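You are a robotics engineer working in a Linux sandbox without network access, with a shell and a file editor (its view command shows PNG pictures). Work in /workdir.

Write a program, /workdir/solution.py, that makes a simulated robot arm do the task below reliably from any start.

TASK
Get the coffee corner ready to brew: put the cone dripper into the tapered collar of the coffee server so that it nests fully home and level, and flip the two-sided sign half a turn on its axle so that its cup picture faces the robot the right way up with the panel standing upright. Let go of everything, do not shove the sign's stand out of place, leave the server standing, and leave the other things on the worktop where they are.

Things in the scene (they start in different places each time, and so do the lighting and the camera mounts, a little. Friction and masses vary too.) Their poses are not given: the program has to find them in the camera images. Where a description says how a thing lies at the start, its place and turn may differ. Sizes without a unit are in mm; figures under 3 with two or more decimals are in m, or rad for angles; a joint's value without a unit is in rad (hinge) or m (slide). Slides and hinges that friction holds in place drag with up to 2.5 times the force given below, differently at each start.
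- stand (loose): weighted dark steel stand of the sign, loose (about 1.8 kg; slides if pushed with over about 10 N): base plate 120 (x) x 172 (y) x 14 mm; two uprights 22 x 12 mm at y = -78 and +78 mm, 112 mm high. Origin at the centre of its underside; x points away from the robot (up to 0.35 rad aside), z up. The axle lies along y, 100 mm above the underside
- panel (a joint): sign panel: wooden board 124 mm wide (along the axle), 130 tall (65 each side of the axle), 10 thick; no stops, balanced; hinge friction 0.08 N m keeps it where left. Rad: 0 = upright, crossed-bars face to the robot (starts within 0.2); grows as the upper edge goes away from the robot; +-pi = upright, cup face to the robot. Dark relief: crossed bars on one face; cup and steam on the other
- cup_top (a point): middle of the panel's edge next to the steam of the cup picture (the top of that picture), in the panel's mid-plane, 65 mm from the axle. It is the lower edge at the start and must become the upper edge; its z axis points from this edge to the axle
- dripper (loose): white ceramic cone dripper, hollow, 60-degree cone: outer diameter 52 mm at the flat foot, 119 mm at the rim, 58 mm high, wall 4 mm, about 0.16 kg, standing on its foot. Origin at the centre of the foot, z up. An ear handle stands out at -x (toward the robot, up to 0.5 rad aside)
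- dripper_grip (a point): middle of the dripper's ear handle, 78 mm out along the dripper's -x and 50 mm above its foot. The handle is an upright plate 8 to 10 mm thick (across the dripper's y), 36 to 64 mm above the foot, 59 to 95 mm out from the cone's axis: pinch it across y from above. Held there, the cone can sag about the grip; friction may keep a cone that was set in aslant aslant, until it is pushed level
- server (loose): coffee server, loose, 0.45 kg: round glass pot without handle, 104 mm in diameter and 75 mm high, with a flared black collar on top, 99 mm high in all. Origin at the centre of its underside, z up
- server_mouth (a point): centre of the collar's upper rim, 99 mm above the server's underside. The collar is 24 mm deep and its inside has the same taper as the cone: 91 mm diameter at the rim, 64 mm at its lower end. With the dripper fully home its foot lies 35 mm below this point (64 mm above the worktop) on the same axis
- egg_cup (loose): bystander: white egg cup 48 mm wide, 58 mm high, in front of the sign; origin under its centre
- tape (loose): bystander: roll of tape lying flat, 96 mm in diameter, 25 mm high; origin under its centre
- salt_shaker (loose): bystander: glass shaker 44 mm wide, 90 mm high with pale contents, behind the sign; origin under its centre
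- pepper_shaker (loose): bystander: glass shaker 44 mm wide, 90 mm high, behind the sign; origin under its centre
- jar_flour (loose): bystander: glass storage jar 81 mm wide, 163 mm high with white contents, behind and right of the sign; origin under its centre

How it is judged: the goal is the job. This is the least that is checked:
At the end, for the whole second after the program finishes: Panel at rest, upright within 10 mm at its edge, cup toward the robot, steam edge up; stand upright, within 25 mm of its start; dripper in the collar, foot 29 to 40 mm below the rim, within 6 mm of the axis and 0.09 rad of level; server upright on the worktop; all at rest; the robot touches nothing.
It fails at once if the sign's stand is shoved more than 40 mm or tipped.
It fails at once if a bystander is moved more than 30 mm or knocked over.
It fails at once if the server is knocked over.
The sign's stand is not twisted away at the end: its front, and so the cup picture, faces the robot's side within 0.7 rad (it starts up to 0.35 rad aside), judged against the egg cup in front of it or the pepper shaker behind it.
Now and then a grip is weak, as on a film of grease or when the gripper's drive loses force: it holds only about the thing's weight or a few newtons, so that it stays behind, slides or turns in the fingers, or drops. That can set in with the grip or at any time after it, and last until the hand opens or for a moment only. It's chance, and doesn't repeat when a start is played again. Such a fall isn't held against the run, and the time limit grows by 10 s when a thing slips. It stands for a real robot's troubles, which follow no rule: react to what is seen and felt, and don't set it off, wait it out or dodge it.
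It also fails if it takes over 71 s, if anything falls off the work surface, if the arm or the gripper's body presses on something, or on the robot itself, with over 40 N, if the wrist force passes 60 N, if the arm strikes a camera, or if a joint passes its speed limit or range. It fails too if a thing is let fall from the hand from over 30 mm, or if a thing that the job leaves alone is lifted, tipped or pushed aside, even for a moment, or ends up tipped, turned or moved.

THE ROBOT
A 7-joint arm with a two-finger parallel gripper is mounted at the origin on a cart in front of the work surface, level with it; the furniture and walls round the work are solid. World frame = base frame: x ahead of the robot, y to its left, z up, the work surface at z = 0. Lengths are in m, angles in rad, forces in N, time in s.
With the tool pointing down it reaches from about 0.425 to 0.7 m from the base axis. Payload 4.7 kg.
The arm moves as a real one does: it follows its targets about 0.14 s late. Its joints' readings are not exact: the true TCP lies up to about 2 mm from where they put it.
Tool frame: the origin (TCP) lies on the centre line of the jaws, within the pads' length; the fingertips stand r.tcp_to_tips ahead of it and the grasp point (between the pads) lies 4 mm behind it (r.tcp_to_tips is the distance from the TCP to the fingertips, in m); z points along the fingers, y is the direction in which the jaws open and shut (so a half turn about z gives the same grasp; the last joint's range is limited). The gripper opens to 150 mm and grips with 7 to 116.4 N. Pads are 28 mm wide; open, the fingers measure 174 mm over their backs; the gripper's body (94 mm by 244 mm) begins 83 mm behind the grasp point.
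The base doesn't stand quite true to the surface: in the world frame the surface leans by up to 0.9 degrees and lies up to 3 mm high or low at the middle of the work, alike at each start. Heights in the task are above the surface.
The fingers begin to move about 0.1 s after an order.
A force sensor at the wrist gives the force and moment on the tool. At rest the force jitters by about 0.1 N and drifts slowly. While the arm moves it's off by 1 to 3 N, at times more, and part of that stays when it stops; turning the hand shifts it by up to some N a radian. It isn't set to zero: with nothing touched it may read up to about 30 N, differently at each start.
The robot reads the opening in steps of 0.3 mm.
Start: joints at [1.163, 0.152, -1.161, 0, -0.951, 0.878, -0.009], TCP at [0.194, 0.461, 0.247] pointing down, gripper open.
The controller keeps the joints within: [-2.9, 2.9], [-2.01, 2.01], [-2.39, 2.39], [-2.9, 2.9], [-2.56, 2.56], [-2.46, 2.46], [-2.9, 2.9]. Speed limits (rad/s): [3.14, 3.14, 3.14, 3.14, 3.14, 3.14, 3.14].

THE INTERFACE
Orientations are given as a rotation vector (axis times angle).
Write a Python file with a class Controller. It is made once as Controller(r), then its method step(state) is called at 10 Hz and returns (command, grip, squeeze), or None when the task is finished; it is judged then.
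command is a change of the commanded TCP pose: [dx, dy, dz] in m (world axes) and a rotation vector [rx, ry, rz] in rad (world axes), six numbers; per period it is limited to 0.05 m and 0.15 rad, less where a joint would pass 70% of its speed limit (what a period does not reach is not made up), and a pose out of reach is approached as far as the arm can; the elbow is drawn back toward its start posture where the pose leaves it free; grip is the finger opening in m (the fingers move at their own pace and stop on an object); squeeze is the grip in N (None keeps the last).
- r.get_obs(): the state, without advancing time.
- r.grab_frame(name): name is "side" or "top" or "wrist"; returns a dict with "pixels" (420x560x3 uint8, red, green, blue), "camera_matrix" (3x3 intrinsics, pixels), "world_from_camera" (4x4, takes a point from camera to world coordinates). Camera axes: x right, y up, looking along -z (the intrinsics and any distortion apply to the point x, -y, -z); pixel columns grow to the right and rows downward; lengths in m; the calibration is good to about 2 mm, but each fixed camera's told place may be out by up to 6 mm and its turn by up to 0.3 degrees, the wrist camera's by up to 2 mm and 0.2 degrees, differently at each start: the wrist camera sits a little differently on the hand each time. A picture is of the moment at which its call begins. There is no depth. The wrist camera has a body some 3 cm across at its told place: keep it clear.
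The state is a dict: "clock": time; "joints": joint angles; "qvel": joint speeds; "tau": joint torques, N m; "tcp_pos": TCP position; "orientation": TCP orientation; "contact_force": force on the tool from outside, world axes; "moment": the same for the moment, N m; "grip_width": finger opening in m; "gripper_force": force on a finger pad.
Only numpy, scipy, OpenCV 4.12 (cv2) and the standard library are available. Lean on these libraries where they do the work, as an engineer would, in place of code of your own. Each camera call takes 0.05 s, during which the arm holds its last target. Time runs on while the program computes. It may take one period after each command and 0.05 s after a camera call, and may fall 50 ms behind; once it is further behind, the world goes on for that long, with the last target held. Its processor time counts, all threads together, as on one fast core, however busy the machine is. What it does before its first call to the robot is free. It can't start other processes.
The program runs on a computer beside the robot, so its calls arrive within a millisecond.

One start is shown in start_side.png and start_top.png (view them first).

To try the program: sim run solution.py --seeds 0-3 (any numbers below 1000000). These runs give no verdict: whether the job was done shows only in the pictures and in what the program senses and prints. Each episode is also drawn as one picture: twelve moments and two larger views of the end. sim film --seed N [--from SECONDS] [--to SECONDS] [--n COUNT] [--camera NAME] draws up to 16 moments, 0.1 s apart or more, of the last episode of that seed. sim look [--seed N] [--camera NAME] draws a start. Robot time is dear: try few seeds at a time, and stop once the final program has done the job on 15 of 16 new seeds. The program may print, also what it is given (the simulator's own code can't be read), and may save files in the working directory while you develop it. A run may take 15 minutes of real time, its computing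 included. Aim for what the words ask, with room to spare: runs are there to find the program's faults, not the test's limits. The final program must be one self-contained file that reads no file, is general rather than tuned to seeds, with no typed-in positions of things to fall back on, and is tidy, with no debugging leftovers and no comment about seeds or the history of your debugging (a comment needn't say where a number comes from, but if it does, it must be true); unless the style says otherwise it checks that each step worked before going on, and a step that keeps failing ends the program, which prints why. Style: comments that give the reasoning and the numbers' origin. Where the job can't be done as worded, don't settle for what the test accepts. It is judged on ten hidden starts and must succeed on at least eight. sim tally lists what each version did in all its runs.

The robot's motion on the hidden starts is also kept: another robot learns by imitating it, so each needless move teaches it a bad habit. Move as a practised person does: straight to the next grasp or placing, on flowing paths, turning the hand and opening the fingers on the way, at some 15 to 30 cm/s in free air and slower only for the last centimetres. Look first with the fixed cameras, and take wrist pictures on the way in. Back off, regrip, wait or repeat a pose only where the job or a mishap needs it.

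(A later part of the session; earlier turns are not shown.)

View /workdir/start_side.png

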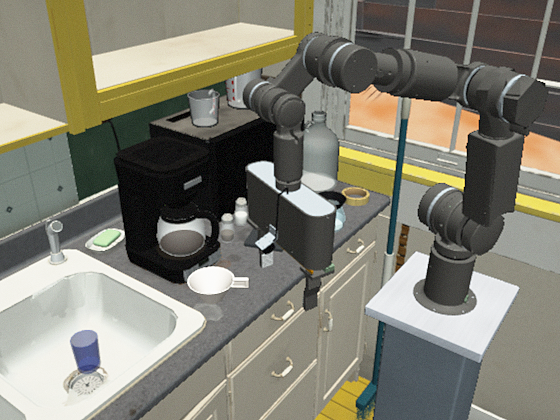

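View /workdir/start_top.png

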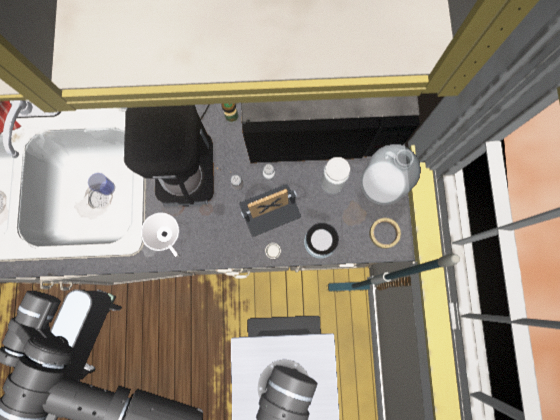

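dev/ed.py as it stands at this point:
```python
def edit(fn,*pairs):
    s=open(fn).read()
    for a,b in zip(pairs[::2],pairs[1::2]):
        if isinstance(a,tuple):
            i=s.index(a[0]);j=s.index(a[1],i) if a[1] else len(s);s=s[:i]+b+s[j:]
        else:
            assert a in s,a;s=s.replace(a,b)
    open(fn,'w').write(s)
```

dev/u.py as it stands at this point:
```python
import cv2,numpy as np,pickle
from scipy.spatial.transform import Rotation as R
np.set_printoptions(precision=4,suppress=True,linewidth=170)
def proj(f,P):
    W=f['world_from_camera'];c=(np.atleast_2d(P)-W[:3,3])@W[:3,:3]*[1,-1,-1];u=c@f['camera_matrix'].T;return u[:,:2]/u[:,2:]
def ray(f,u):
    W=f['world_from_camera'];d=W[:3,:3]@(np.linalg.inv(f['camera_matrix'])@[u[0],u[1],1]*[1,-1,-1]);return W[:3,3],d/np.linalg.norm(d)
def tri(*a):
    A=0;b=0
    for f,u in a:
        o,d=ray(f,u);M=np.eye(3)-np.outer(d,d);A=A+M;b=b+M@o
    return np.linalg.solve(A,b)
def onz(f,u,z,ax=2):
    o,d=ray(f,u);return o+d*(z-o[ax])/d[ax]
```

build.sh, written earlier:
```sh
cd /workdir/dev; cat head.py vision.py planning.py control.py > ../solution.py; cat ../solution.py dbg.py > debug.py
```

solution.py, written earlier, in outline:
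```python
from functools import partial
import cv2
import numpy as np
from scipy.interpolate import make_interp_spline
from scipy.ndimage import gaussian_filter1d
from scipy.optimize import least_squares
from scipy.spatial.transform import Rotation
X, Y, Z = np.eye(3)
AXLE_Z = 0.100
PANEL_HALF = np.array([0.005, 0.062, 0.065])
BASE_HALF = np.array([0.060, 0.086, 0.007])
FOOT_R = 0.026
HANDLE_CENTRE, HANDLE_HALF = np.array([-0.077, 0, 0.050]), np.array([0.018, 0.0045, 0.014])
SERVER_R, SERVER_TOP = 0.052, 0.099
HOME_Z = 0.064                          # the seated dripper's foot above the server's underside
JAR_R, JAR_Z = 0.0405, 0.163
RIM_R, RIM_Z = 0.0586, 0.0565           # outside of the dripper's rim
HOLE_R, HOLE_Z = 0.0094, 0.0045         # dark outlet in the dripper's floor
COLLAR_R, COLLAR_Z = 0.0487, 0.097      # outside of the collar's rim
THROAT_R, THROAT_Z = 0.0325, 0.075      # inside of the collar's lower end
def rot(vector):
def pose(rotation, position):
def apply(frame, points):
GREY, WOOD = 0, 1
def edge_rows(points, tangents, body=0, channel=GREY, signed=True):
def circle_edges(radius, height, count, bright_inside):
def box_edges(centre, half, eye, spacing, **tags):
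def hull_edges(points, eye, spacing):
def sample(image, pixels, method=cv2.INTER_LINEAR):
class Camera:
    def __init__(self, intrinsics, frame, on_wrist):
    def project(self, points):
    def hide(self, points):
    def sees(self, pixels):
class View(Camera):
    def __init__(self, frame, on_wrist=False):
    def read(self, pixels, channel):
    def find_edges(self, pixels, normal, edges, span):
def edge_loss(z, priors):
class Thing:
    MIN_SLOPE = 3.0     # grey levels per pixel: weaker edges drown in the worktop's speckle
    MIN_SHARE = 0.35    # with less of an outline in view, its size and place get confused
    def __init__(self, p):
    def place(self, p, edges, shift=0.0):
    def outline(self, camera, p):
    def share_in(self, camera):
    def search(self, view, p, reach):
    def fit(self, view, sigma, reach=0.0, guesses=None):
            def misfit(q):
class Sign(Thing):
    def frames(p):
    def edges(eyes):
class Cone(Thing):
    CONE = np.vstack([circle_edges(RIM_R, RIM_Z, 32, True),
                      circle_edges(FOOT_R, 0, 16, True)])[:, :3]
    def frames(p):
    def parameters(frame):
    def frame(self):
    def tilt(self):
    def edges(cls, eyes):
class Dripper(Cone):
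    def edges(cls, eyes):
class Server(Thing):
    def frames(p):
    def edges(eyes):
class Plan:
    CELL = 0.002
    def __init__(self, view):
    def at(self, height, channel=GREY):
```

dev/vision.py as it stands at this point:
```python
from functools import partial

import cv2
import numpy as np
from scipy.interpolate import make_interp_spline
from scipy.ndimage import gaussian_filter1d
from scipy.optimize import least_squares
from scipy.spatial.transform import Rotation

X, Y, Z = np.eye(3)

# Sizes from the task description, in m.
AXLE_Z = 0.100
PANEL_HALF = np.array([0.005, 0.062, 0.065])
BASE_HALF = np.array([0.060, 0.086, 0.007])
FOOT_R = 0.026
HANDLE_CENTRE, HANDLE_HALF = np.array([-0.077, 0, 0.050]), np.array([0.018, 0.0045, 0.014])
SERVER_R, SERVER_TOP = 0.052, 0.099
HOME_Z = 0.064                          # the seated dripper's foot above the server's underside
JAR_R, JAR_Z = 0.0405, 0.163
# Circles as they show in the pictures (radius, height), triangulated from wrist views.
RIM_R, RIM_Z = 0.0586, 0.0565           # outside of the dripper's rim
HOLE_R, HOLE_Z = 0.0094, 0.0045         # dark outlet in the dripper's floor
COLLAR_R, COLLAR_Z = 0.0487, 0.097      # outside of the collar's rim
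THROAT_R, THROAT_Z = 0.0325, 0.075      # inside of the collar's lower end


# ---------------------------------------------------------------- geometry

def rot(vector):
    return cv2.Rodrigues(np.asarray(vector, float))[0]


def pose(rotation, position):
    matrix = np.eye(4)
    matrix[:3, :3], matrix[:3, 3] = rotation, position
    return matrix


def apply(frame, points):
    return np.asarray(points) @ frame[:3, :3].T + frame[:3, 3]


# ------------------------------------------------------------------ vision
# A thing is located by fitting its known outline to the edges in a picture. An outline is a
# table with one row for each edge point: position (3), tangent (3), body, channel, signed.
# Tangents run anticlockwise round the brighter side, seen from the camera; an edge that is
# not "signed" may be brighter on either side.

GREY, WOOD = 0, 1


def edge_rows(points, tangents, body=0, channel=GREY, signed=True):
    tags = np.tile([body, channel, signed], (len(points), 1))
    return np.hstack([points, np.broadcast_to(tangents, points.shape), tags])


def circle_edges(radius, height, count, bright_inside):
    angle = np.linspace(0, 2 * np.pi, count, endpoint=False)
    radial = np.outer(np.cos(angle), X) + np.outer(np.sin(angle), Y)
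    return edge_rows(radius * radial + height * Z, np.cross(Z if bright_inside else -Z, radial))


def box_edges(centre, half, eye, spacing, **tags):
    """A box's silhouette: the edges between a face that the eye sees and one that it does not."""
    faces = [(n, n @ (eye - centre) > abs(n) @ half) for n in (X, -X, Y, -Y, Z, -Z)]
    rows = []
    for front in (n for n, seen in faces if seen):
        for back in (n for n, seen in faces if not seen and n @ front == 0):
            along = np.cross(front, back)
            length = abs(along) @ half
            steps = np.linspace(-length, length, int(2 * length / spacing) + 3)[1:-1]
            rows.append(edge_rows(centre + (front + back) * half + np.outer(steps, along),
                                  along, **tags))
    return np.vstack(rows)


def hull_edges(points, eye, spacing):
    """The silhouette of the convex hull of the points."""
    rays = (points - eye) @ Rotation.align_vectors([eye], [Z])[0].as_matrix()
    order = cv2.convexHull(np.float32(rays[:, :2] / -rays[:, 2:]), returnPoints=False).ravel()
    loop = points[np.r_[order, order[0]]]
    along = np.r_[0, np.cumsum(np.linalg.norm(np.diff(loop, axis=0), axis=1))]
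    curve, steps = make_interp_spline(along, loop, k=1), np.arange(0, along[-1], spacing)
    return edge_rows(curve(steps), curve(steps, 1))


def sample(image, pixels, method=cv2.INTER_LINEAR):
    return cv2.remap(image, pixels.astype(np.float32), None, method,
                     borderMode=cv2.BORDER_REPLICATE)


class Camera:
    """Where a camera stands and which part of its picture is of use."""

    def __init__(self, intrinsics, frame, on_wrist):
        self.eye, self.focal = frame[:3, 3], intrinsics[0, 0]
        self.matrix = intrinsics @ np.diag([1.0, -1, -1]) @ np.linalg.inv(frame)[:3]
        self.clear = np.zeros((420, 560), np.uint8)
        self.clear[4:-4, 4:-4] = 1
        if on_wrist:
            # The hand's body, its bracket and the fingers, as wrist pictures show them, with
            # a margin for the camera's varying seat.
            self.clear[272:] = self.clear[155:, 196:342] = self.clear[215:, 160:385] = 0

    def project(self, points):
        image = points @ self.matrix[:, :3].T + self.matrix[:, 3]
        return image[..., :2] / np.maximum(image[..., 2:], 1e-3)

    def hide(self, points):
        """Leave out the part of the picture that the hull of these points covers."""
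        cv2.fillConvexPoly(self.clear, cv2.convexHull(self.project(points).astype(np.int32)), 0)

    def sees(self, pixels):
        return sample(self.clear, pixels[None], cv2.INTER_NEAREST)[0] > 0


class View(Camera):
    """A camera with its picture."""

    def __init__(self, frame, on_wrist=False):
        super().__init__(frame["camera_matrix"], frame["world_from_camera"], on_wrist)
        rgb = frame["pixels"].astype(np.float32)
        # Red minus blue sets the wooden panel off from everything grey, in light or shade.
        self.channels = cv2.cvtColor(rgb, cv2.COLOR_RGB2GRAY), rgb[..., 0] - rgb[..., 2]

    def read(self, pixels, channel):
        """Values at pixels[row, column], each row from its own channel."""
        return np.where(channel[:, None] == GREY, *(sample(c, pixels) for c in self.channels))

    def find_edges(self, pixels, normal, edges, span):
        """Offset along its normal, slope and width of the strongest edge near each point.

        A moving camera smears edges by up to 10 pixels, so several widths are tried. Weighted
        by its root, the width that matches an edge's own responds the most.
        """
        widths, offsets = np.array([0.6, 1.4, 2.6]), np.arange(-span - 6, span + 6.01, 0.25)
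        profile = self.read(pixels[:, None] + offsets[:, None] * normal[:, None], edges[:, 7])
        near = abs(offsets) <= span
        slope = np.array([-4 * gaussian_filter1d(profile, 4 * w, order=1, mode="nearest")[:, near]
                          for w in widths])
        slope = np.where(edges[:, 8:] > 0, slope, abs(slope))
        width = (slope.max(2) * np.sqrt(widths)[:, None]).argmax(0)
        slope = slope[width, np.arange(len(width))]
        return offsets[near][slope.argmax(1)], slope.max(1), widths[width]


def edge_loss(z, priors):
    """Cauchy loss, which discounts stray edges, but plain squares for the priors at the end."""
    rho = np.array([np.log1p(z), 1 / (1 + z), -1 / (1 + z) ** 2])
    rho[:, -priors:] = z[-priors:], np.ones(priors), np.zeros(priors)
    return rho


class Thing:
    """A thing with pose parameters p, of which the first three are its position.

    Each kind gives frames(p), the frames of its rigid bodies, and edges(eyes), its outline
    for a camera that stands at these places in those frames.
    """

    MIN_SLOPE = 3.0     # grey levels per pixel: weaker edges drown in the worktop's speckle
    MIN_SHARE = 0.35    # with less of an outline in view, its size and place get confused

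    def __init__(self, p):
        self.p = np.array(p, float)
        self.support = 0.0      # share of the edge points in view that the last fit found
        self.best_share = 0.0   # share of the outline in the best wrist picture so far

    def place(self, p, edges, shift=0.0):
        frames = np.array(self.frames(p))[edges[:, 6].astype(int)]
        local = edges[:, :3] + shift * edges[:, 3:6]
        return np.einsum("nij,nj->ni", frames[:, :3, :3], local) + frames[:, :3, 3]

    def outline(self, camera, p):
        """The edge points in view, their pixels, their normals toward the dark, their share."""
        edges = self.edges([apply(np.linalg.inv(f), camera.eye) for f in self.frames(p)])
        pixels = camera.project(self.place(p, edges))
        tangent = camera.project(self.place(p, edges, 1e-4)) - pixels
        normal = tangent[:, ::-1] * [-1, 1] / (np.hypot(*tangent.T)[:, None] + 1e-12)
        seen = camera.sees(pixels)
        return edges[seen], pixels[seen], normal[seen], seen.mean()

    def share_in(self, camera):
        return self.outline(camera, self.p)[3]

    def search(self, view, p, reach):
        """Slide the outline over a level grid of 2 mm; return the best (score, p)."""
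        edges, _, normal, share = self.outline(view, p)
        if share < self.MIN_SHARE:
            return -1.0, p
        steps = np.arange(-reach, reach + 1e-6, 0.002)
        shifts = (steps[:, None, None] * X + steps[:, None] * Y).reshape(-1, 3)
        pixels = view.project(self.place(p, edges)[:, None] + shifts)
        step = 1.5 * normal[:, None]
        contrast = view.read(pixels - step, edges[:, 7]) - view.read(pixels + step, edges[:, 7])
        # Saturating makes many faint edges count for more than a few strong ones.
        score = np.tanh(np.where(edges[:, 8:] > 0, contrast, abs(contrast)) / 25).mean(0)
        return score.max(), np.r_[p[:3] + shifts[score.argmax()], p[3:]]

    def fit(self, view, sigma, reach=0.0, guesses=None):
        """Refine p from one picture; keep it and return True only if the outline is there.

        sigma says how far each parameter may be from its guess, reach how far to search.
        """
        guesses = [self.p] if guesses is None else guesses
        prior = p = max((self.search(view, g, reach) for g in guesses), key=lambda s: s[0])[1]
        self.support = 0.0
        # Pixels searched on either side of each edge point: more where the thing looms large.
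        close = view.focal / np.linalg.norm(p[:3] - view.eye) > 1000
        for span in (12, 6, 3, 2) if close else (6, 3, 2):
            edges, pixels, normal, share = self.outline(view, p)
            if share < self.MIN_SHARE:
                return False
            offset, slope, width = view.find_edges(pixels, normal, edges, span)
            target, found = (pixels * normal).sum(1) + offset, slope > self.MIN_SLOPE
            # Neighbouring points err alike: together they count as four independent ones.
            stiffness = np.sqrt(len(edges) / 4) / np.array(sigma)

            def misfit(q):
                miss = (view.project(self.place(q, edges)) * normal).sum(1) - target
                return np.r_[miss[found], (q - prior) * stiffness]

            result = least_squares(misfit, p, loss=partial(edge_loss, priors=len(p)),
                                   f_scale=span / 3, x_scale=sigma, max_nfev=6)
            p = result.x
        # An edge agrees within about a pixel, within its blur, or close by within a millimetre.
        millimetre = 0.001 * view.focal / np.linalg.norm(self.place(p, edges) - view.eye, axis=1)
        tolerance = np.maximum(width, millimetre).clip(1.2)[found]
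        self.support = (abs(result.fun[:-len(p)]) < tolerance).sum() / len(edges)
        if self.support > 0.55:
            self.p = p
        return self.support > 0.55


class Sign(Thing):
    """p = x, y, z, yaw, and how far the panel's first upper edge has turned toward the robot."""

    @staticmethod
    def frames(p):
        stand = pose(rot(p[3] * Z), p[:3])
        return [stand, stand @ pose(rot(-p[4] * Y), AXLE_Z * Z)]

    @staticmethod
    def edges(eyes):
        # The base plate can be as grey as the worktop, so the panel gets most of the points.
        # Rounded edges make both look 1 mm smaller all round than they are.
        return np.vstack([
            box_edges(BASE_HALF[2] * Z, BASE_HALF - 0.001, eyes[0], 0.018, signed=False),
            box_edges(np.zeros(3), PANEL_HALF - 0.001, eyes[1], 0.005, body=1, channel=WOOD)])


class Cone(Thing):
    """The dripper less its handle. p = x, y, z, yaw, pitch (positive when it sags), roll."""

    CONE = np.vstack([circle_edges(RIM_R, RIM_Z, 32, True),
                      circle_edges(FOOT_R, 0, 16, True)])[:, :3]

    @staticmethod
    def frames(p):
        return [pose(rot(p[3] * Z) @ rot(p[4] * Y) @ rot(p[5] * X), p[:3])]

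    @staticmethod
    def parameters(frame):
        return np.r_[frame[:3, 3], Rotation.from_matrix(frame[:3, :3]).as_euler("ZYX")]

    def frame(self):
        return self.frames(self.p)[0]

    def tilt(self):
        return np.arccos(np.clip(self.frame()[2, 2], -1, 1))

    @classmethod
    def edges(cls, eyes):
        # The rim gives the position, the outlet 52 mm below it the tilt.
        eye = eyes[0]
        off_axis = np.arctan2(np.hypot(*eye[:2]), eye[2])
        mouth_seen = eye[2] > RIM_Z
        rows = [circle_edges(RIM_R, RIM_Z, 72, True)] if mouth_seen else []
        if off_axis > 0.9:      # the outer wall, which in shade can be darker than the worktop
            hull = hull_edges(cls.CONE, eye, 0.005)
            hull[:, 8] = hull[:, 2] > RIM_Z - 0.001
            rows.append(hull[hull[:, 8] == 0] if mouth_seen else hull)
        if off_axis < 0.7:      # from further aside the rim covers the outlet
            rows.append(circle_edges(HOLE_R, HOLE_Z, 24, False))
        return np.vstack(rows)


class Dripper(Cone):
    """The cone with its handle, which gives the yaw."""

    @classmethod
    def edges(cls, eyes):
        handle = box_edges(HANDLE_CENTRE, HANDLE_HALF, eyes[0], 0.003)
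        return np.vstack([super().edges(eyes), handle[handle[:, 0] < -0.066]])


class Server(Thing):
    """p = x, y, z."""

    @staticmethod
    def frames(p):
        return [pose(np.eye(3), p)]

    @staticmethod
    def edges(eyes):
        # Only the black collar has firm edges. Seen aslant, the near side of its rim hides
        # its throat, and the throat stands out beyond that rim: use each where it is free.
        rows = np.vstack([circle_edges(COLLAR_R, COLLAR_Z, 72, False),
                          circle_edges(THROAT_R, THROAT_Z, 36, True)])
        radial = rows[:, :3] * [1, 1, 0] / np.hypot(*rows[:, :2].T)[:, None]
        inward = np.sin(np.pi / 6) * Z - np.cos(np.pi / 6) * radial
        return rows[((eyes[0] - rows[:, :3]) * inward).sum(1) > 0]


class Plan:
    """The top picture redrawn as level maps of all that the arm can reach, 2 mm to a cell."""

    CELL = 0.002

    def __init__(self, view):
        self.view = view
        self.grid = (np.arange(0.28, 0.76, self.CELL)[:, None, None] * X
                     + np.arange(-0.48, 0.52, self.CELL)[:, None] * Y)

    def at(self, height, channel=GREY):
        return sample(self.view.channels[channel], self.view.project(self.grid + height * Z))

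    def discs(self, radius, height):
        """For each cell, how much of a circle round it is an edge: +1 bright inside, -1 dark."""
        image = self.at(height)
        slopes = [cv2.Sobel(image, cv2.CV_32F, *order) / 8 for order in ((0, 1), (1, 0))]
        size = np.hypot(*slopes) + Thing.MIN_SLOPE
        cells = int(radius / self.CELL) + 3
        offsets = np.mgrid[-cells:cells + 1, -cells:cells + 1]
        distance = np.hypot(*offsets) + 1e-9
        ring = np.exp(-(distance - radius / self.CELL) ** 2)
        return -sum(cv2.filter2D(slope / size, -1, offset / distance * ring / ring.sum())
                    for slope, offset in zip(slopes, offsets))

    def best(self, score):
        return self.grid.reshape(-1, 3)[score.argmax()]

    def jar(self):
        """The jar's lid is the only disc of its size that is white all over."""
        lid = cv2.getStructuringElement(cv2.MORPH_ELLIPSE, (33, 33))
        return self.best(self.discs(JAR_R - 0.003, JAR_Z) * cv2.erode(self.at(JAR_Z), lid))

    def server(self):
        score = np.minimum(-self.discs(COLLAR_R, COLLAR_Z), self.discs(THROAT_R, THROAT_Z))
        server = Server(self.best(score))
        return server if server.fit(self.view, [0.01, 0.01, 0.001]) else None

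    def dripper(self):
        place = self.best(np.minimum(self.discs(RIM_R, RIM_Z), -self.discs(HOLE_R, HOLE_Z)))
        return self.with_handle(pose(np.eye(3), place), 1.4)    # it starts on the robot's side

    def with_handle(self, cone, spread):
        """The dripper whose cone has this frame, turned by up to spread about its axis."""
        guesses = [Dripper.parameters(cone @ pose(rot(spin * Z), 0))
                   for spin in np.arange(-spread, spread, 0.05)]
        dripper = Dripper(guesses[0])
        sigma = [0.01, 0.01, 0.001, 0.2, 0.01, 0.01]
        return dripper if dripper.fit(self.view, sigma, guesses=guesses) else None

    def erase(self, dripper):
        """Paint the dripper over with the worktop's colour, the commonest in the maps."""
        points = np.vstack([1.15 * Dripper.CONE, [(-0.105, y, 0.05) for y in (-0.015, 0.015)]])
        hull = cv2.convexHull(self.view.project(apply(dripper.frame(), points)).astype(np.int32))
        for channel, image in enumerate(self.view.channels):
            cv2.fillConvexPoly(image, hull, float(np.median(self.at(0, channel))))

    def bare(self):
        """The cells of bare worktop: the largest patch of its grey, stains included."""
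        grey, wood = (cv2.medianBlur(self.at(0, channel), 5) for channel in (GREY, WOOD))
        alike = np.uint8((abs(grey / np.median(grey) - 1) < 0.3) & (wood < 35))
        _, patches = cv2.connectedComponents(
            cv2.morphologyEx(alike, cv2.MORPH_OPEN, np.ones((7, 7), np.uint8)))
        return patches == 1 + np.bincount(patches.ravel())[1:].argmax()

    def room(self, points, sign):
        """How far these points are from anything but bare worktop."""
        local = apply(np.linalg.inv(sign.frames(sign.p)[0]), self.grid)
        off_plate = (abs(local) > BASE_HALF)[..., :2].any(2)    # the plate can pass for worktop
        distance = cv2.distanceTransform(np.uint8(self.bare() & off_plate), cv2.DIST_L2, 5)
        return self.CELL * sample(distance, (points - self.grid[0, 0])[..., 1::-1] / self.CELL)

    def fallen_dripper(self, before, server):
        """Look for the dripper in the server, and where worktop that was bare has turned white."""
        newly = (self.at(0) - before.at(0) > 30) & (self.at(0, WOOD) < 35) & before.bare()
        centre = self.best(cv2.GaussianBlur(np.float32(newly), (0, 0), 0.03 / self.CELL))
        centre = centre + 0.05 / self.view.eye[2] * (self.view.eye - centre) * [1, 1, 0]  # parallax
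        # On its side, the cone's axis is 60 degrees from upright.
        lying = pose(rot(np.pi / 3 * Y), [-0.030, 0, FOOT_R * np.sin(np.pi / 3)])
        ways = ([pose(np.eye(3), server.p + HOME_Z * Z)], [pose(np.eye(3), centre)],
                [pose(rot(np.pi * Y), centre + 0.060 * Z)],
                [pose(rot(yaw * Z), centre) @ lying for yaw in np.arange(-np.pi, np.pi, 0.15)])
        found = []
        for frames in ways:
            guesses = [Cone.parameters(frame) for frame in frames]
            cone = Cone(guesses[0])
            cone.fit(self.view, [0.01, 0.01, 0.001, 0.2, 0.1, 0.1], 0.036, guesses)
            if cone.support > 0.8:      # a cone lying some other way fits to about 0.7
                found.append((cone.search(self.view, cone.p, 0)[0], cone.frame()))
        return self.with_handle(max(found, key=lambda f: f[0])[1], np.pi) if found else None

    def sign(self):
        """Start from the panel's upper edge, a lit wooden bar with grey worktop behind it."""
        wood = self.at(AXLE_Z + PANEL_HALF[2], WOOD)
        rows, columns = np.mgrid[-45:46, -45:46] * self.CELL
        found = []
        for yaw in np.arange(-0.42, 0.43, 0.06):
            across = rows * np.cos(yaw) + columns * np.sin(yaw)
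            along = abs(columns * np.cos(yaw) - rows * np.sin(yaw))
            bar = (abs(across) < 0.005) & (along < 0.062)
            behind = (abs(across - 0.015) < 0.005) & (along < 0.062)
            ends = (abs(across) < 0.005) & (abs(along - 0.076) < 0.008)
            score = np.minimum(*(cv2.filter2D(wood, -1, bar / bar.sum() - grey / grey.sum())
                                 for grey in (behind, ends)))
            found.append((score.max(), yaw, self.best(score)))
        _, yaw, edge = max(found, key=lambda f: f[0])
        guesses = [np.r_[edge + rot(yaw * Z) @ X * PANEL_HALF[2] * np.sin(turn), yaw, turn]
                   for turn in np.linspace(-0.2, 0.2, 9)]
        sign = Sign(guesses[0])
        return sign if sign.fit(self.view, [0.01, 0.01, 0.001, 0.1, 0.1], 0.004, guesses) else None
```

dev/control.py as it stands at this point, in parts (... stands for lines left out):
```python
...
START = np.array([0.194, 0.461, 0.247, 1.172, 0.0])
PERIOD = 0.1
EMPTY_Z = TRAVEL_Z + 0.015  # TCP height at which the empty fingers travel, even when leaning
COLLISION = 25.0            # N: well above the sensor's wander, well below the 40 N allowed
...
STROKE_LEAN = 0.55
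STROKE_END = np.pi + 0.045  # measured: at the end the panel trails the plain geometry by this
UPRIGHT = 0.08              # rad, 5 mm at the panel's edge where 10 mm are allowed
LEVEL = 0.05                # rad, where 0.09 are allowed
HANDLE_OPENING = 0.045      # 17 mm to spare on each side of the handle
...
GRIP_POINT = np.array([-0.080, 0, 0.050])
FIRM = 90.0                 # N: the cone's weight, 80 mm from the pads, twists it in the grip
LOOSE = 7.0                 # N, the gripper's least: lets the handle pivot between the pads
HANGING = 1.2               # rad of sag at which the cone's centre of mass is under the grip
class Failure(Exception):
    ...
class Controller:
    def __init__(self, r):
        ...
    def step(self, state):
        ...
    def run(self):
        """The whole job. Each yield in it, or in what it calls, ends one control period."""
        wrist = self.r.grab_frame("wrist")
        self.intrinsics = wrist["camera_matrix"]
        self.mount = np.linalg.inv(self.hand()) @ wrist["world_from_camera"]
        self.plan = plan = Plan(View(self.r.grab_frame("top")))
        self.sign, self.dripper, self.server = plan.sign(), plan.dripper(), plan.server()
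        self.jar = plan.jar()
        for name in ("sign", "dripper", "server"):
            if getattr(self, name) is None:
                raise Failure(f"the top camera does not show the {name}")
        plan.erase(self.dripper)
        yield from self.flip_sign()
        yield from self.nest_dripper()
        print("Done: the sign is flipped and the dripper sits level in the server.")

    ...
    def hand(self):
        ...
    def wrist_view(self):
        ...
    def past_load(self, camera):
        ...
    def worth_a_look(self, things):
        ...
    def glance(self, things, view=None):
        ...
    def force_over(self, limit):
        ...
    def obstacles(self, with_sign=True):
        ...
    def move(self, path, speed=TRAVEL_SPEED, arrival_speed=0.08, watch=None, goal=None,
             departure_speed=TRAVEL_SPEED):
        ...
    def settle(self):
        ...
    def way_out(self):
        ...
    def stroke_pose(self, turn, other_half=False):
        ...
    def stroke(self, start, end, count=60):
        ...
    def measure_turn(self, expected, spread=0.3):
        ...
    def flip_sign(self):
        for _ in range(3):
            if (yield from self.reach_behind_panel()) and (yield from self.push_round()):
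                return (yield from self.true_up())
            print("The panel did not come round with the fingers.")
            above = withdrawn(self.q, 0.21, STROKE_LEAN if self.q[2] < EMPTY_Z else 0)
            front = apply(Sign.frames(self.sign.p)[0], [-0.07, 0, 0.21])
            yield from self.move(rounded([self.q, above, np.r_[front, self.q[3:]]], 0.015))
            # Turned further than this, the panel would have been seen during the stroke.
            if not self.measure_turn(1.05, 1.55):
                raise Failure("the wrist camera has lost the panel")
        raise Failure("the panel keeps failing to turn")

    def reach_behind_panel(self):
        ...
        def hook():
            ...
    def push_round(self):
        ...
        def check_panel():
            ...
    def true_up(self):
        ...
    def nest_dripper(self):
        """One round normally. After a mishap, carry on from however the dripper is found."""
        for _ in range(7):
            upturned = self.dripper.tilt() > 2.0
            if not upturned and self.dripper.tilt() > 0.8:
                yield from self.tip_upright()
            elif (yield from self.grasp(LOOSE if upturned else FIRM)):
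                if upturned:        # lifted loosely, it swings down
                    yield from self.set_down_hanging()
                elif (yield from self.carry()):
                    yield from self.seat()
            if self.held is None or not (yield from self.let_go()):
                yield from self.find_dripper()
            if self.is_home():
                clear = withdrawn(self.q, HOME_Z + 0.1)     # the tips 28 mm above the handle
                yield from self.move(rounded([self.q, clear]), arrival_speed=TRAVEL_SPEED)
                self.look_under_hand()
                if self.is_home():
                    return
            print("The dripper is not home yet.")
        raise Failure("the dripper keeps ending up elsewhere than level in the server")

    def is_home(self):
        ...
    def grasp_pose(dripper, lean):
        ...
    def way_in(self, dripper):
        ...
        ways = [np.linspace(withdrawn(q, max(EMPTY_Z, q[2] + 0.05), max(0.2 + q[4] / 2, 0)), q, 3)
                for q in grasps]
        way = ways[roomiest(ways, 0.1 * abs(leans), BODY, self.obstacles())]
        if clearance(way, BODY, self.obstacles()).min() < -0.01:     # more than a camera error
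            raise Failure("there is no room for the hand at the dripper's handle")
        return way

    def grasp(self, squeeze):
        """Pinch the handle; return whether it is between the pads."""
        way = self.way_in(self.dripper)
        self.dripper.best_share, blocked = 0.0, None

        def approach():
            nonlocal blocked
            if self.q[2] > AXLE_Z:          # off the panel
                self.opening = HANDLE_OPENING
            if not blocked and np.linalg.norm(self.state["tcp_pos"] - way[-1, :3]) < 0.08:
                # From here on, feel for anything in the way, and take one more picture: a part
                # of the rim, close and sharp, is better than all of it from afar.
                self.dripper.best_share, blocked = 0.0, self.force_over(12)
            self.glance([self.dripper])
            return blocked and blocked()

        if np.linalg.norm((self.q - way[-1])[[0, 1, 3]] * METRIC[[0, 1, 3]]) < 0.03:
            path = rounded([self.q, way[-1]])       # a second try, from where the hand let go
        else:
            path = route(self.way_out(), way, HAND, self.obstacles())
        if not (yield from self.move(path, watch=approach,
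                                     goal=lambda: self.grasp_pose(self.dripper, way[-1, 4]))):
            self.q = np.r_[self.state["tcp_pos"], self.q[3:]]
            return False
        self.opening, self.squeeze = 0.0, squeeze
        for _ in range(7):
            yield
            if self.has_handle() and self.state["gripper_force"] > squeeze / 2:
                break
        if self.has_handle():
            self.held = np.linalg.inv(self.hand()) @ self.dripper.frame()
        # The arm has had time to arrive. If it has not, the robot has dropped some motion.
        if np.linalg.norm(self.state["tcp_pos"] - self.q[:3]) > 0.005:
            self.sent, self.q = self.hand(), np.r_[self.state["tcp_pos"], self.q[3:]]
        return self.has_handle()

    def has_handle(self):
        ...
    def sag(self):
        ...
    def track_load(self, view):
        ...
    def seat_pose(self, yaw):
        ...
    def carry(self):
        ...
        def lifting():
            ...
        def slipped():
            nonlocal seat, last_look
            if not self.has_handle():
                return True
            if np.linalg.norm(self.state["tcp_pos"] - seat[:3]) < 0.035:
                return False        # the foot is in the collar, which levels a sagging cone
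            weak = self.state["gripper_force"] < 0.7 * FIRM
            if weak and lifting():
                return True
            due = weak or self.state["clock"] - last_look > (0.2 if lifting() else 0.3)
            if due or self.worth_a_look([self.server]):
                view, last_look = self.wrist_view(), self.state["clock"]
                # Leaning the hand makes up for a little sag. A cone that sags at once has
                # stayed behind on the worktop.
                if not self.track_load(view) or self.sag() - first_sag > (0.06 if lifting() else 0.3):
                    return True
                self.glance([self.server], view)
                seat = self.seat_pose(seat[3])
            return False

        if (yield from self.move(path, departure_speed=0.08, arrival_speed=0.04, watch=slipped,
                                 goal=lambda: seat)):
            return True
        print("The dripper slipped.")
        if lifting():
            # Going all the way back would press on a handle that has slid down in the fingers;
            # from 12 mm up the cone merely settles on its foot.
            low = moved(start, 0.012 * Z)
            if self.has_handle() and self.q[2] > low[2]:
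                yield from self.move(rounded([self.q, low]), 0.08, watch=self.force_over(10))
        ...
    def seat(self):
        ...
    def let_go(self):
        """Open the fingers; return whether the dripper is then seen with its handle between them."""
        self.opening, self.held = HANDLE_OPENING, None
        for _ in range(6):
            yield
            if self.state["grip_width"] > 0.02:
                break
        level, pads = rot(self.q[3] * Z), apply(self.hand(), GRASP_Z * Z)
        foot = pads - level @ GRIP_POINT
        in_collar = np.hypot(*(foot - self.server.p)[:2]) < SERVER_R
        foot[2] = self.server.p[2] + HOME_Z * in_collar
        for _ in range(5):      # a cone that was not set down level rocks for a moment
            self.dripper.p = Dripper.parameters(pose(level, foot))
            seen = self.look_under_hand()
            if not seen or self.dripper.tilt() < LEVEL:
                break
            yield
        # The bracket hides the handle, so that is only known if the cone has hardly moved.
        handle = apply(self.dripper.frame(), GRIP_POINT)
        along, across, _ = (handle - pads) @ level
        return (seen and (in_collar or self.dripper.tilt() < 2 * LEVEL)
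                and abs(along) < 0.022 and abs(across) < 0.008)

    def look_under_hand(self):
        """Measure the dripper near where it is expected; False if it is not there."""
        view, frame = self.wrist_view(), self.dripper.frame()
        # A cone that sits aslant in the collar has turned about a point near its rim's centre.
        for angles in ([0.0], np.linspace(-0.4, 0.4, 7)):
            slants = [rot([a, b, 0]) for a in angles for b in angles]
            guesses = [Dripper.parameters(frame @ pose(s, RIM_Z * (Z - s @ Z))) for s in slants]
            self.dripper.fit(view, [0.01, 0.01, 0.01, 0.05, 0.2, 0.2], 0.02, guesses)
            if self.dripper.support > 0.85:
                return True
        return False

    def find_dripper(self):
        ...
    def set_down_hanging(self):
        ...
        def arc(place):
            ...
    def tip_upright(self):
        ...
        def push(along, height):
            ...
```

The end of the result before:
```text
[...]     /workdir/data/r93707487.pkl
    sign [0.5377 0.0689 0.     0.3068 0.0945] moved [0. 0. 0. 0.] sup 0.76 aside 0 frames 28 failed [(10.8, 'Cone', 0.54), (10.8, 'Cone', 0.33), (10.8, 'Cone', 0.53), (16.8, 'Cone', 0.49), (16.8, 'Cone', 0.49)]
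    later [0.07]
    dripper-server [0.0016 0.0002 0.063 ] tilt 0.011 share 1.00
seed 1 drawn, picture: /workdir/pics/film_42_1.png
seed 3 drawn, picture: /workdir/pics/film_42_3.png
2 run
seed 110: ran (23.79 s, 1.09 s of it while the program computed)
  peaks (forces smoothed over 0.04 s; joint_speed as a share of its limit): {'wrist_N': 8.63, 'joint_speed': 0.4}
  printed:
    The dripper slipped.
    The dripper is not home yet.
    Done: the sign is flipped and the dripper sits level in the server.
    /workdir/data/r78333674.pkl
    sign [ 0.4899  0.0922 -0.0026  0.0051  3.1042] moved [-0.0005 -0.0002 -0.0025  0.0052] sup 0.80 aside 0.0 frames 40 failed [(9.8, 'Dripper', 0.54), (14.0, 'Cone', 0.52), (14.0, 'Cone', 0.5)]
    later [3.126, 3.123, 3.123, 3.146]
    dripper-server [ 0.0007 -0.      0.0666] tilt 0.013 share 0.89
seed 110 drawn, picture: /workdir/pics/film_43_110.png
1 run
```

```bash
cd /workdir/dev; python3 - <<'E'
from ed import edit
edit('vision.py',
("        \"\"\"Look for the dripper in the server","        found = []\n        for frames"),
'''        """Look for the dripper in the server, and where worktop that was bare has changed."""
        ways = [[pose(np.eye(3), server.p + HOME_Z * Z)]]
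        changed = (abs(self.at(0) - before.at(0)) > 15) & (self.at(0, WOOD) < 35) & before.bare()
        density = cv2.GaussianBlur(np.float32(changed), (0, 0), 0.035 / self.CELL)
        if density.max() > 0.25:
            # The map is drawn for the worktop, whereas the cone's middle is some 50 mm up.
            centre = self.best(density)
            centre = centre + 0.05 / self.view.eye[2] * (self.view.eye - centre) * [1, 1, 0]
            # Upright, upturned, or on its side with the axis 60 degrees from upright.
            lying = pose(rot(np.pi / 3 * Y), [-0.035, 0, FOOT_R * np.sin(np.pi / 3)])
            ways += [[pose(np.eye(3), centre)], [pose(rot(np.pi * Y), centre + 0.060 * Z)],
                     [pose(rot(yaw * Z), centre) @ lying for yaw in np.arange(0, 2 * np.pi, 0.15)]]
''',"0.036, guesses","0.024, guesses",
"cone.support > 0.8:      # a cone lying some other way fits to about 0.7","cone.support > 0.62:     # on its side, a shaded third of the outline may not show")
E
sh build.sh; python3 - <<'E'
import sys;sys.path.insert(0,'..')
from u import *
import solution as S
f0=S.Thing.fit
def g(s,*a,**k):
    r=f0(s,*a,**k)
    if type(s)==S.Cone:print('%.2f/%.2f'%(s.support,s.search(a[0],s.p,0)[0]),end=' ')
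    return r
S.Thing.fit=g;ims=[]
for f in('r68313892','r46875263','r71285597','r7609038','r77418776','r1933213','r45057144','r93707487','r78333674'):
    T=[x for n,t,x in pickle.load(open(f'../data/{f}.pkl','rb'))['frames'] if n=='top'];P=S.Plan(S.View(T[0]));P.erase(P.dripper());v=S.View(T[1])
    d=S.Plan(v).fallen_dripper(P,P.server());print(f,d and (d.p,d.tilt(),d.support))
    im=cv2.resize(T[1]['pixels'][...,::-1],None,fx=2,fy=2,interpolation=2)
    if d:
        for u in d.outline(v,d.p)[1]: cv2.circle(im,tuple((u*2+1).astype(int)),1,(0,0,255),-1)
    ims.append(im[330:600,240:860])
cv2.imwrite('../m.png',np.vstack([np.hstack(ims[i:i+3]) for i in(0,3,6)]))
E
cd ..; python3 dev/show.py data/r78333674.pkl fl 9.7 11.4
```

View /workdir/m.png

```text
0.06/0.21 0.55/0.38 0.58/0.40 0.70/0.69 r68313892 (array([0.4298, 0.2538, 0.0225, 0.3444, 1.024 , 0.3398]), np.float64(1.0584593210924598), np.float64(0.7692307692307693))
0.12/0.20 r46875263 None
0.21/-0.10 0.42/0.15 0.76/0.51 0.85/0.77 r71285597 (array([ 0.4125, -0.148 ,  0.0225,  1.448 ,  0.4528, -0.9929]), np.float64(1.0573050450372685), np.float64(0.8671328671328671))
0.07/-0.06 0.98/0.91 0.62/0.40 0.60/0.71 r7609038 (array([ 0.4825,  0.3259,  0.    , -0.4604, -0.0027,  0.0149]), np.float64(0.015161341617886197), np.float64(0.9069767441860465))
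0.25/0.20 0.43/0.17 0.24/0.01 0.50/0.07 r77418776 None
0.22/0.13 0.43/0.26 0.73/0.29 0.70/0.63 r1933213 (array([ 0.4039,  0.1011,  0.0225, -1.32  ,  0.5514,  0.9509]), np.float64(1.0531153550360424), np.float64(0.6808510638297872))
0.50/-0.13 r45057144 None
0.48/-0.07 0.38/-0.03 0.42/0.18 0.88/0.78 r93707487 (array([ 0.4891, -0.1603,  0.0225,  0.3064,  1.0274,  0.0859]), np.float64(1.0296047657688985), np.float64(0.8125))
0.18/-0.10 0.98/0.92 0.45/0.08 0.61/0.71 r78333674 (array([ 0.4691,  0.3372,  0.    , -0.1329, -0.0059,  0.0133]), np.float64(0.014557193651737724), np.float64(0.9069767441860465))
9.77 Dripper False 0.54 65 [ 0.4712  0.3356 -0.0009 -0.4426 -0.0059 -0.0083]
9.77 Dripper True 0.74 68 [ 0.4624  0.3364 -0.     -0.4329  0.0953 -0.0177]
10.52 Dripper True 1.00 67 [ 0.4748  0.3336  0.0035 -0.4435 -0.1738  0.0669]
10.67 Dripper True 1.00 71 [ 0.4744  0.3402  0.004  -0.4434 -0.1977  0.0577]
10.82 Dripper True 1.00 75 [ 0.4746  0.3425  0.0045 -0.4435 -0.2268  0.033 ]
10.97 Dripper True 1.00 69 [ 0.4745  0.3384  0.0041 -0.4435 -0.1853  0.1075]
11.12 Dripper True 1.00 71 [ 0.4744  0.3396  0.004  -0.4434 -0.1937  0.0805]
9.77 [ 0.399  0.37   0.078 -0.444 -0.001] [0.3964 0.3671 0.0591] [-3.6 -1.7 -1. ] 0.0102 90 [73.1, 0.6, -58.8, 0.091] st_dripper/carry/move/
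9.92 [ 0.399  0.37   0.07  -0.444 -0.   ] [0.3998 0.3704 0.0766] [-2.6 -1.2  2.7] 0.0102 90 [73.1, 0.6, -58.8, 0.091] st_dripper/carry/move/
10.02 [ 0.399  0.37   0.062 -0.444 -0.   ] [0.4002 0.3709 0.0768] [-3.1 -1.4 -1.3] 0.0102 90 [73.1, 0.6, -58.8, 0.091] st_dripper/carry/move/
10.12 [ 0.399  0.37   0.058 -0.444 -0.   ] [0.3996 0.3708 0.0772] [-3.3 -1.5  1.7] 0.0102 90 [73.1, 0.6, -58.8, 0.091] st_dripper/carry/move/
10.22 [ 0.399  0.37   0.058 -0.444  0.   ] [0.4    0.3711 0.0705] [-2.6 -1.3 -0.6] 0.0102 90 [73.1, 0.6, -58.8, 0.091] st_dripper/carry/move/
10.32 [ 0.399  0.37   0.058 -0.444  0.   ] [0.3984 0.37   0.0637] [-4.6 -1.3  1.1] 0.0102 90  nest_dripper/let_go/
10.42 [ 0.399  0.37   0.058 -0.444  0.   ] [0.3984 0.3704 0.0601] [-3.9 -1.6  0.6] 0.0102 1  nest_dripper/let_go/
10.52 [ 0.399  0.37   0.058 -0.444  0.   ] [0.3986 0.3706 0.0587] [-3.8 -1.3  0.2] 0.0237 0  nest_dripper/let_go/
10.67 [ 0.399  0.37   0.058 -0.444  0.   ] [0.3987 0.3705 0.0576] [-3.2 -1.7 -0.1] 0.0437 0  nest_dripper/let_go/
10.82 [ 0.399  0.37   0.058 -0.444  0.   ] [0.3987 0.3705 0.0573] [-3.2 -1.7 -0.2] 0.0451 0  nest_dripper/let_go/
10.97 [ 0.399  0.37   0.058 -0.444  0.   ] [0.3988 0.3706 0.0573] [-3.2 -1.7  0.1] 0.0451 0  nest_dripper/let_go/
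11.12 [ 0.399  0.37   0.058 -0.444  0.   ] [0.3989 0.3707 0.0572] [-3.2 -1.8  0.1] 0.0451 0  nest_dripper/let_go/
11.27 [ 0.399  0.37   0.06  -0.444  0.   ] [0.3989 0.3707 0.0572] [-3.3 -1.7  0.1] 0.0451 0  per/find_dripper/move/
11.37 [ 0.399  0.37   0.069 -0.444  0.   ] [0.3989 0.3707 0.0572] [-3.4 -1.7  0.1] 0.0451 0  per/find_dripper/move/
```

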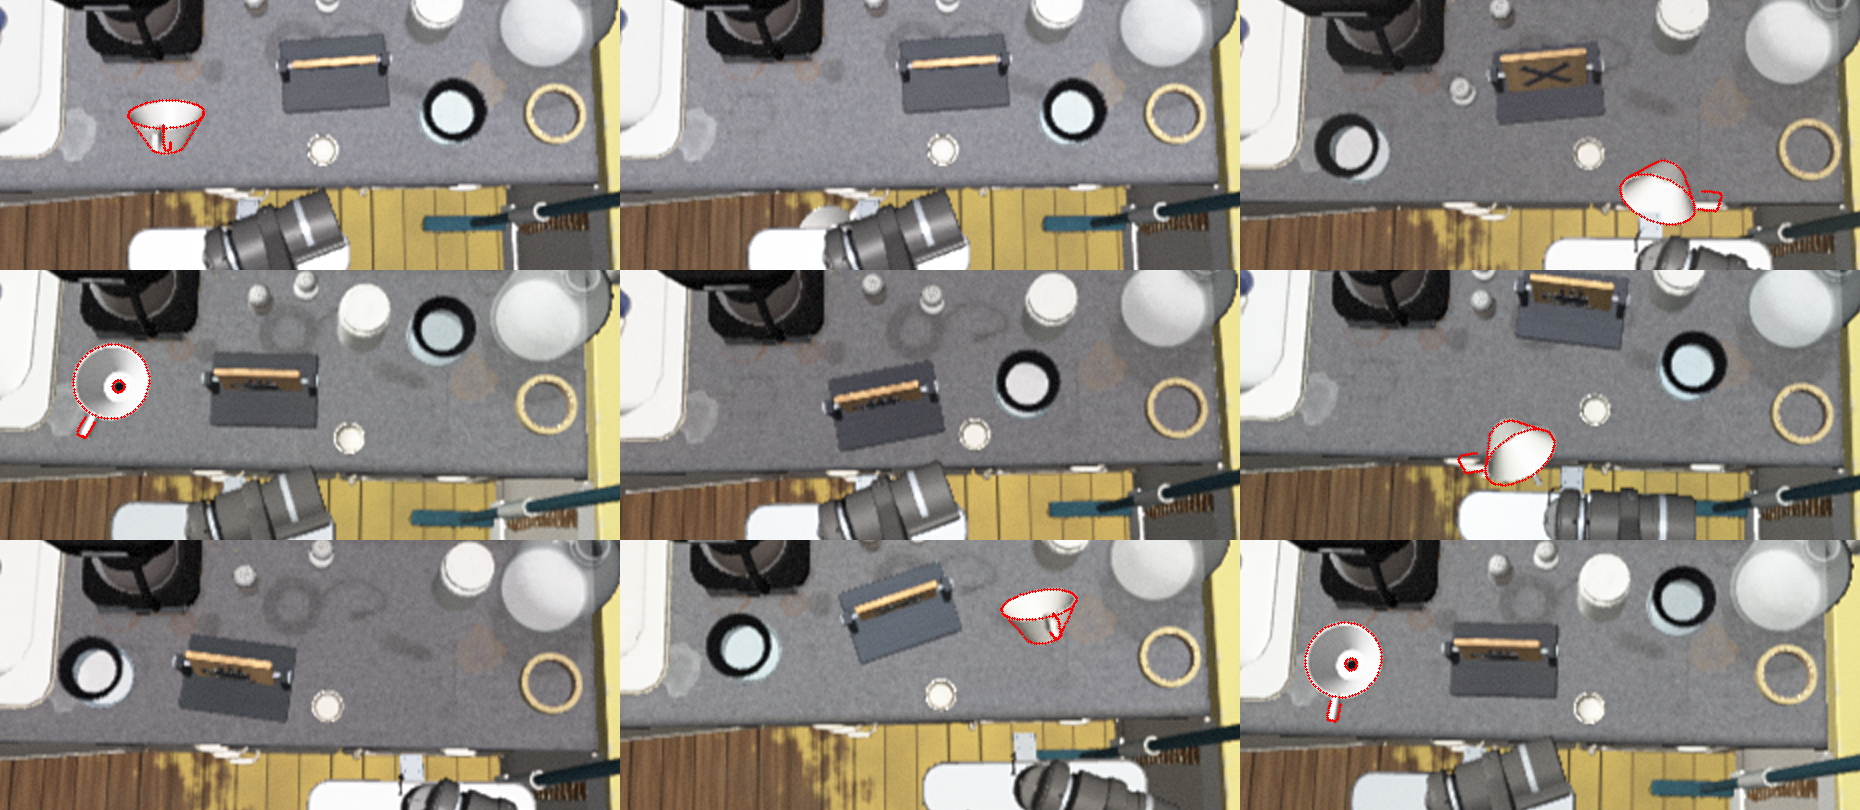

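```bash
cd /workdir/dev; python3 - <<'E'
from ed import edit
edit('control.py',
("            upturned = self","            if self.held is None or"),
'''            if self.dripper.tilt() > 2.0:
                raise Failure("the dripper has landed upside down")
            if self.dripper.tilt() > 0.8:
                yield from self.tip_upright()
            elif (yield from self.grasp()) and (yield from self.carry()):
                yield from self.seat()
''',"def grasp(self, squeeze):","def grasp(self):","0.0, squeeze\n","0.0, FIRM\n","> squeeze / 2","> FIRM / 2",
'''                yield from self.move(rounded([self.q, low]), 0.08, watch=self.force_over(10))''',
'''                landed = self.force_over(10)
                yield from self.move(rounded([self.q, low]), 0.08,
                                     watch=lambda: landed() or not self.has_handle())''',
("        handle = apply(self.dripper.frame(), GRIP_POINT)\n        along","    def look_under_hand"),
'''        shift = (apply(self.dripper.frame(), GRIP_POINT) - pads) @ level
        return (seen and (in_collar or self.dripper.tilt() < 2 * LEVEL)
                and (abs(shift) < [0.022, 0.008, 0.045]).all())

''',
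'''        print("Done: the sign is flipped and the dripper sits level in the server.")''',
'''        depth = self.server.p[2] + SERVER_TOP - self.dripper.p[2]
        print(f"Done: the panel is {abs(self.sign.p[4] - np.pi):.3f} rad from upright, the dripper "
              f"{self.dripper.tilt():.3f} rad from level and {1000 * depth:.0f} mm deep.")''')
E
sh build.sh; cp debug.py odd.py; cat >> odd.py <<'E'
    miss=True; aslant=True
    def stroke_pose(s,turn,other_half=False):
        q=_C.stroke_pose(s,turn+(.14 if turn==STROKE_END else 0),other_half)
        if s.miss and turn>.6: q=_C.stroke_pose(s,.6)+[0,0,.01*(turn-.6),0,0]
        return q
    def push_round(s):
        r=yield from _C.push_round(s); s.miss=False; return r
    def seat(s):
        if not s.aslant: return (yield from _C.seat(s))
        s.aslant=False; yield from s.move(rounded([s.q,s.q+[0,0,.019,0,-.2]])); yield from s.settle()
    def is_home(s):
        print('home?',s.dripper.p-np.r_[s.server.p,0,0,0]); return _C.is_home(s)
E
cd ..; sim run dev/odd.py --seeds 111-112; for f in $(ls -t data/r*.pkl|head -2); do python3 dev/show.py $f f | grep Sign; done
```

```text
seed 111: ran (7.5 s, 0.3 s of it while the program computed)
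  peaks (forces smoothed over 0.04 s; joint_speed as a share of its limit): {'wrist_N': 7.07, 'joint_speed': 0.19}
  printed:
    The panel did not come round with the fingers.
    Stopped: the wrist camera has lost the panel.
    /workdir/data/r90590209.pkl
    sign [ 0.553   0.0074 -0.      0.1167 -0.1125] moved [0. 0. 0. 0.] sup 0.98 aside 0.0 frames 10 failed [(5.1, 'Sign', 0.0), (6.2, 'Sign', 0.0)]
    later []
    dripper-server [ 0.0255 -0.5531  0.0002] tilt 0.000 share 1.00
seed 112: ran (7.66 s, 0.31 s of it while the program computed)
  peaks (forces smoothed over 0.04 s; joint_speed as a share of its limit): {'wrist_N': 5.23, 'joint_speed': 0.16}
  printed:
    The panel did not come round with the fingers.
    Stopped: the wrist camera has lost the panel.
    /workdir/data/r90653550.pkl
    sign [ 0.5895 -0.0076 -0.     -0.3382  0.1641] moved [0. 0. 0. 0.] sup 0.96 aside 0.0 frames 9 failed [(6.3, 'Sign', 0.15)]
    later []
    dripper-server [0.0035 0.3661 0.0001] tilt 0.029 share 0.00
seed 111 drawn, picture: /workdir/pics/film_45_111.png
seed 112 drawn, picture: /workdir/pics/film_45_112.png
2 run
0.05 Sign True 0.96 142 [ 0.5962  0.0024  0.     -0.3368  0.195 ]
2.31 Sign True 0.89 63 [ 0.5891 -0.0067 -0.     -0.3362  0.1746]
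2.46 Sign True 0.86 88 [ 0.5894 -0.0059 -0.     -0.3346  0.1675]
2.61 Sign True 0.94 110 [ 0.5895 -0.0067 -0.     -0.3357  0.1668]
2.76 Sign True 0.96 133 [ 0.5895 -0.0076 -0.     -0.3382  0.1641]
6.31 Sign False 0.15 27 [ 0.5895 -0.0076 -0.     -0.3382  0.1641]
0.05 Sign True 0.98 142 [ 0.5532 -0.0017  0.      0.1134 -0.1213]
2.05 Sign True 0.96 73 [ 0.5534  0.0072 -0.      0.1157 -0.1153]
2.30 Sign True 0.98 102 [ 0.5532  0.0076 -0.      0.117  -0.113 ]
2.55 Sign True 0.98 127 [ 0.553   0.0074 -0.      0.1167 -0.1125]
5.10 Sign False 0.00 10 [ 0.553   0.0074 -0.      0.1167 -0.1125]
6.15 Sign False 0.00 21 [ 0.553   0.0074 -0.      0.1167 -0.1125]
```

```bash
cd /workdir/dev; python3 - <<'E'
from ed import edit
t=open('odd.py').read();open('odd.tail','w').write(t[t.index("    miss=True"):])
edit('control.py',"[-0.07, 0, 0.21])","[-0.11, 0, 0.21])     # all in view","np.r_[front, self.q[3:]]","np.r_[front, self.q[3], 0]")
E
sh build.sh; cat debug.py odd.tail > odd.py; cd ..; sim run dev/odd.py --seeds 111-112; for f in $(ls -t data/r*.pkl|head -2); do python3 dev/show.py $f f 5 99| grep Sign; done
```

```text
seed 111: ran (27.56 s, 0.46 s of it while the program computed)
  peaks (forces smoothed over 0.04 s; joint_speed as a share of its limit): {'wrist_N': 10.67, 'joint_speed': 0.51}
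  printed:
    The panel did not come round with the fingers.
    home? [-0.0085 -0.0003  0.0689 -0.052   0.1631  0.0495]
    The dripper is not home yet.
    home? [ 0.0028 -0.0035  0.0622 -0.0602 -0.0143 -0.0044]
    home? [ 0.0029 -0.0035  0.0624 -0.0602 -0.0196 -0.0051]
    Done: the panel is 0.034 rad from upright, the dripper 0.020 rad from level and 37 mm deep.
    /workdir/data/r83370280.pkl
    sign [ 0.5507  0.0065 -0.0025  0.1183  3.1753] moved [-0.0023 -0.0007 -0.0018  0.0027] sup 0.89 aside 0.0 frames 38 failed [(5.1, 'Sign', 0.0)]
    later [3.175, 3.169, 3.167]
    dripper-server [ 0.0029 -0.0035  0.0624] tilt 0.020 share 0.48
seed 112: ran (24.02 s, 0.52 s of it while the program computed)
  peaks (forces smoothed over 0.04 s; joint_speed as a share of its limit): {'wrist_N': 9.2, 'joint_speed': 0.39}
  printed:
    The panel did not come round with the fingers.
    home? [ 0.0068 -0.0008  0.0641  0.0994 -0.0131 -0.0055]
    home? [ 0.0069 -0.0007  0.0652  0.0994 -0.0146 -0.0049]
    Done: the panel is 0.007 rad from upright, the dripper 0.015 rad from level and 34 mm deep.
    /workdir/data/r68118210.pkl
    sign [ 0.5864 -0.0043 -0.0018 -0.3332  3.1487] moved [-0.0019  0.0006 -0.001   0.0006] sup 0.92 aside 0.010000000000000002 frames 28 failed []
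    later []
    dripper-server [ 0.0069 -0.0007  0.0652] tilt 0.015 share 0.95
seed 111 drawn, picture: /workdir/pics/film_47_111.png
seed 112 drawn, picture: /workdir/pics/film_47_112.png
2 run
5.12 Sign False 0.00 10 [ 0.553   0.0074 -0.      0.1169 -0.1126]
6.77 Sign True 0.95 140 [ 0.553   0.0072 -0.0007  0.1156  0.5158]
9.86 Sign True 0.81 86 [ 0.5508  0.0062 -0.0013  0.1178  2.3164]
10.91 Sign True 0.91 85 [ 0.5507  0.006  -0.0023  0.1178  3.2493]
13.56 Sign True 0.89 79 [ 0.5507  0.0065 -0.0025  0.1183  3.1753]
6.94 Sign True 0.96 140 [ 0.5883 -0.0049 -0.0007 -0.3338  0.4715]
10.04 Sign True 0.85 91 [ 0.5873 -0.0048 -0.0013 -0.3335  2.2386]
11.09 Sign True 0.87 85 [ 0.5865 -0.0047 -0.0014 -0.3355  3.2814]
14.04 Sign True 0.92 65 [ 0.5864 -0.0043 -0.0018 -0.3332  3.1487]
```

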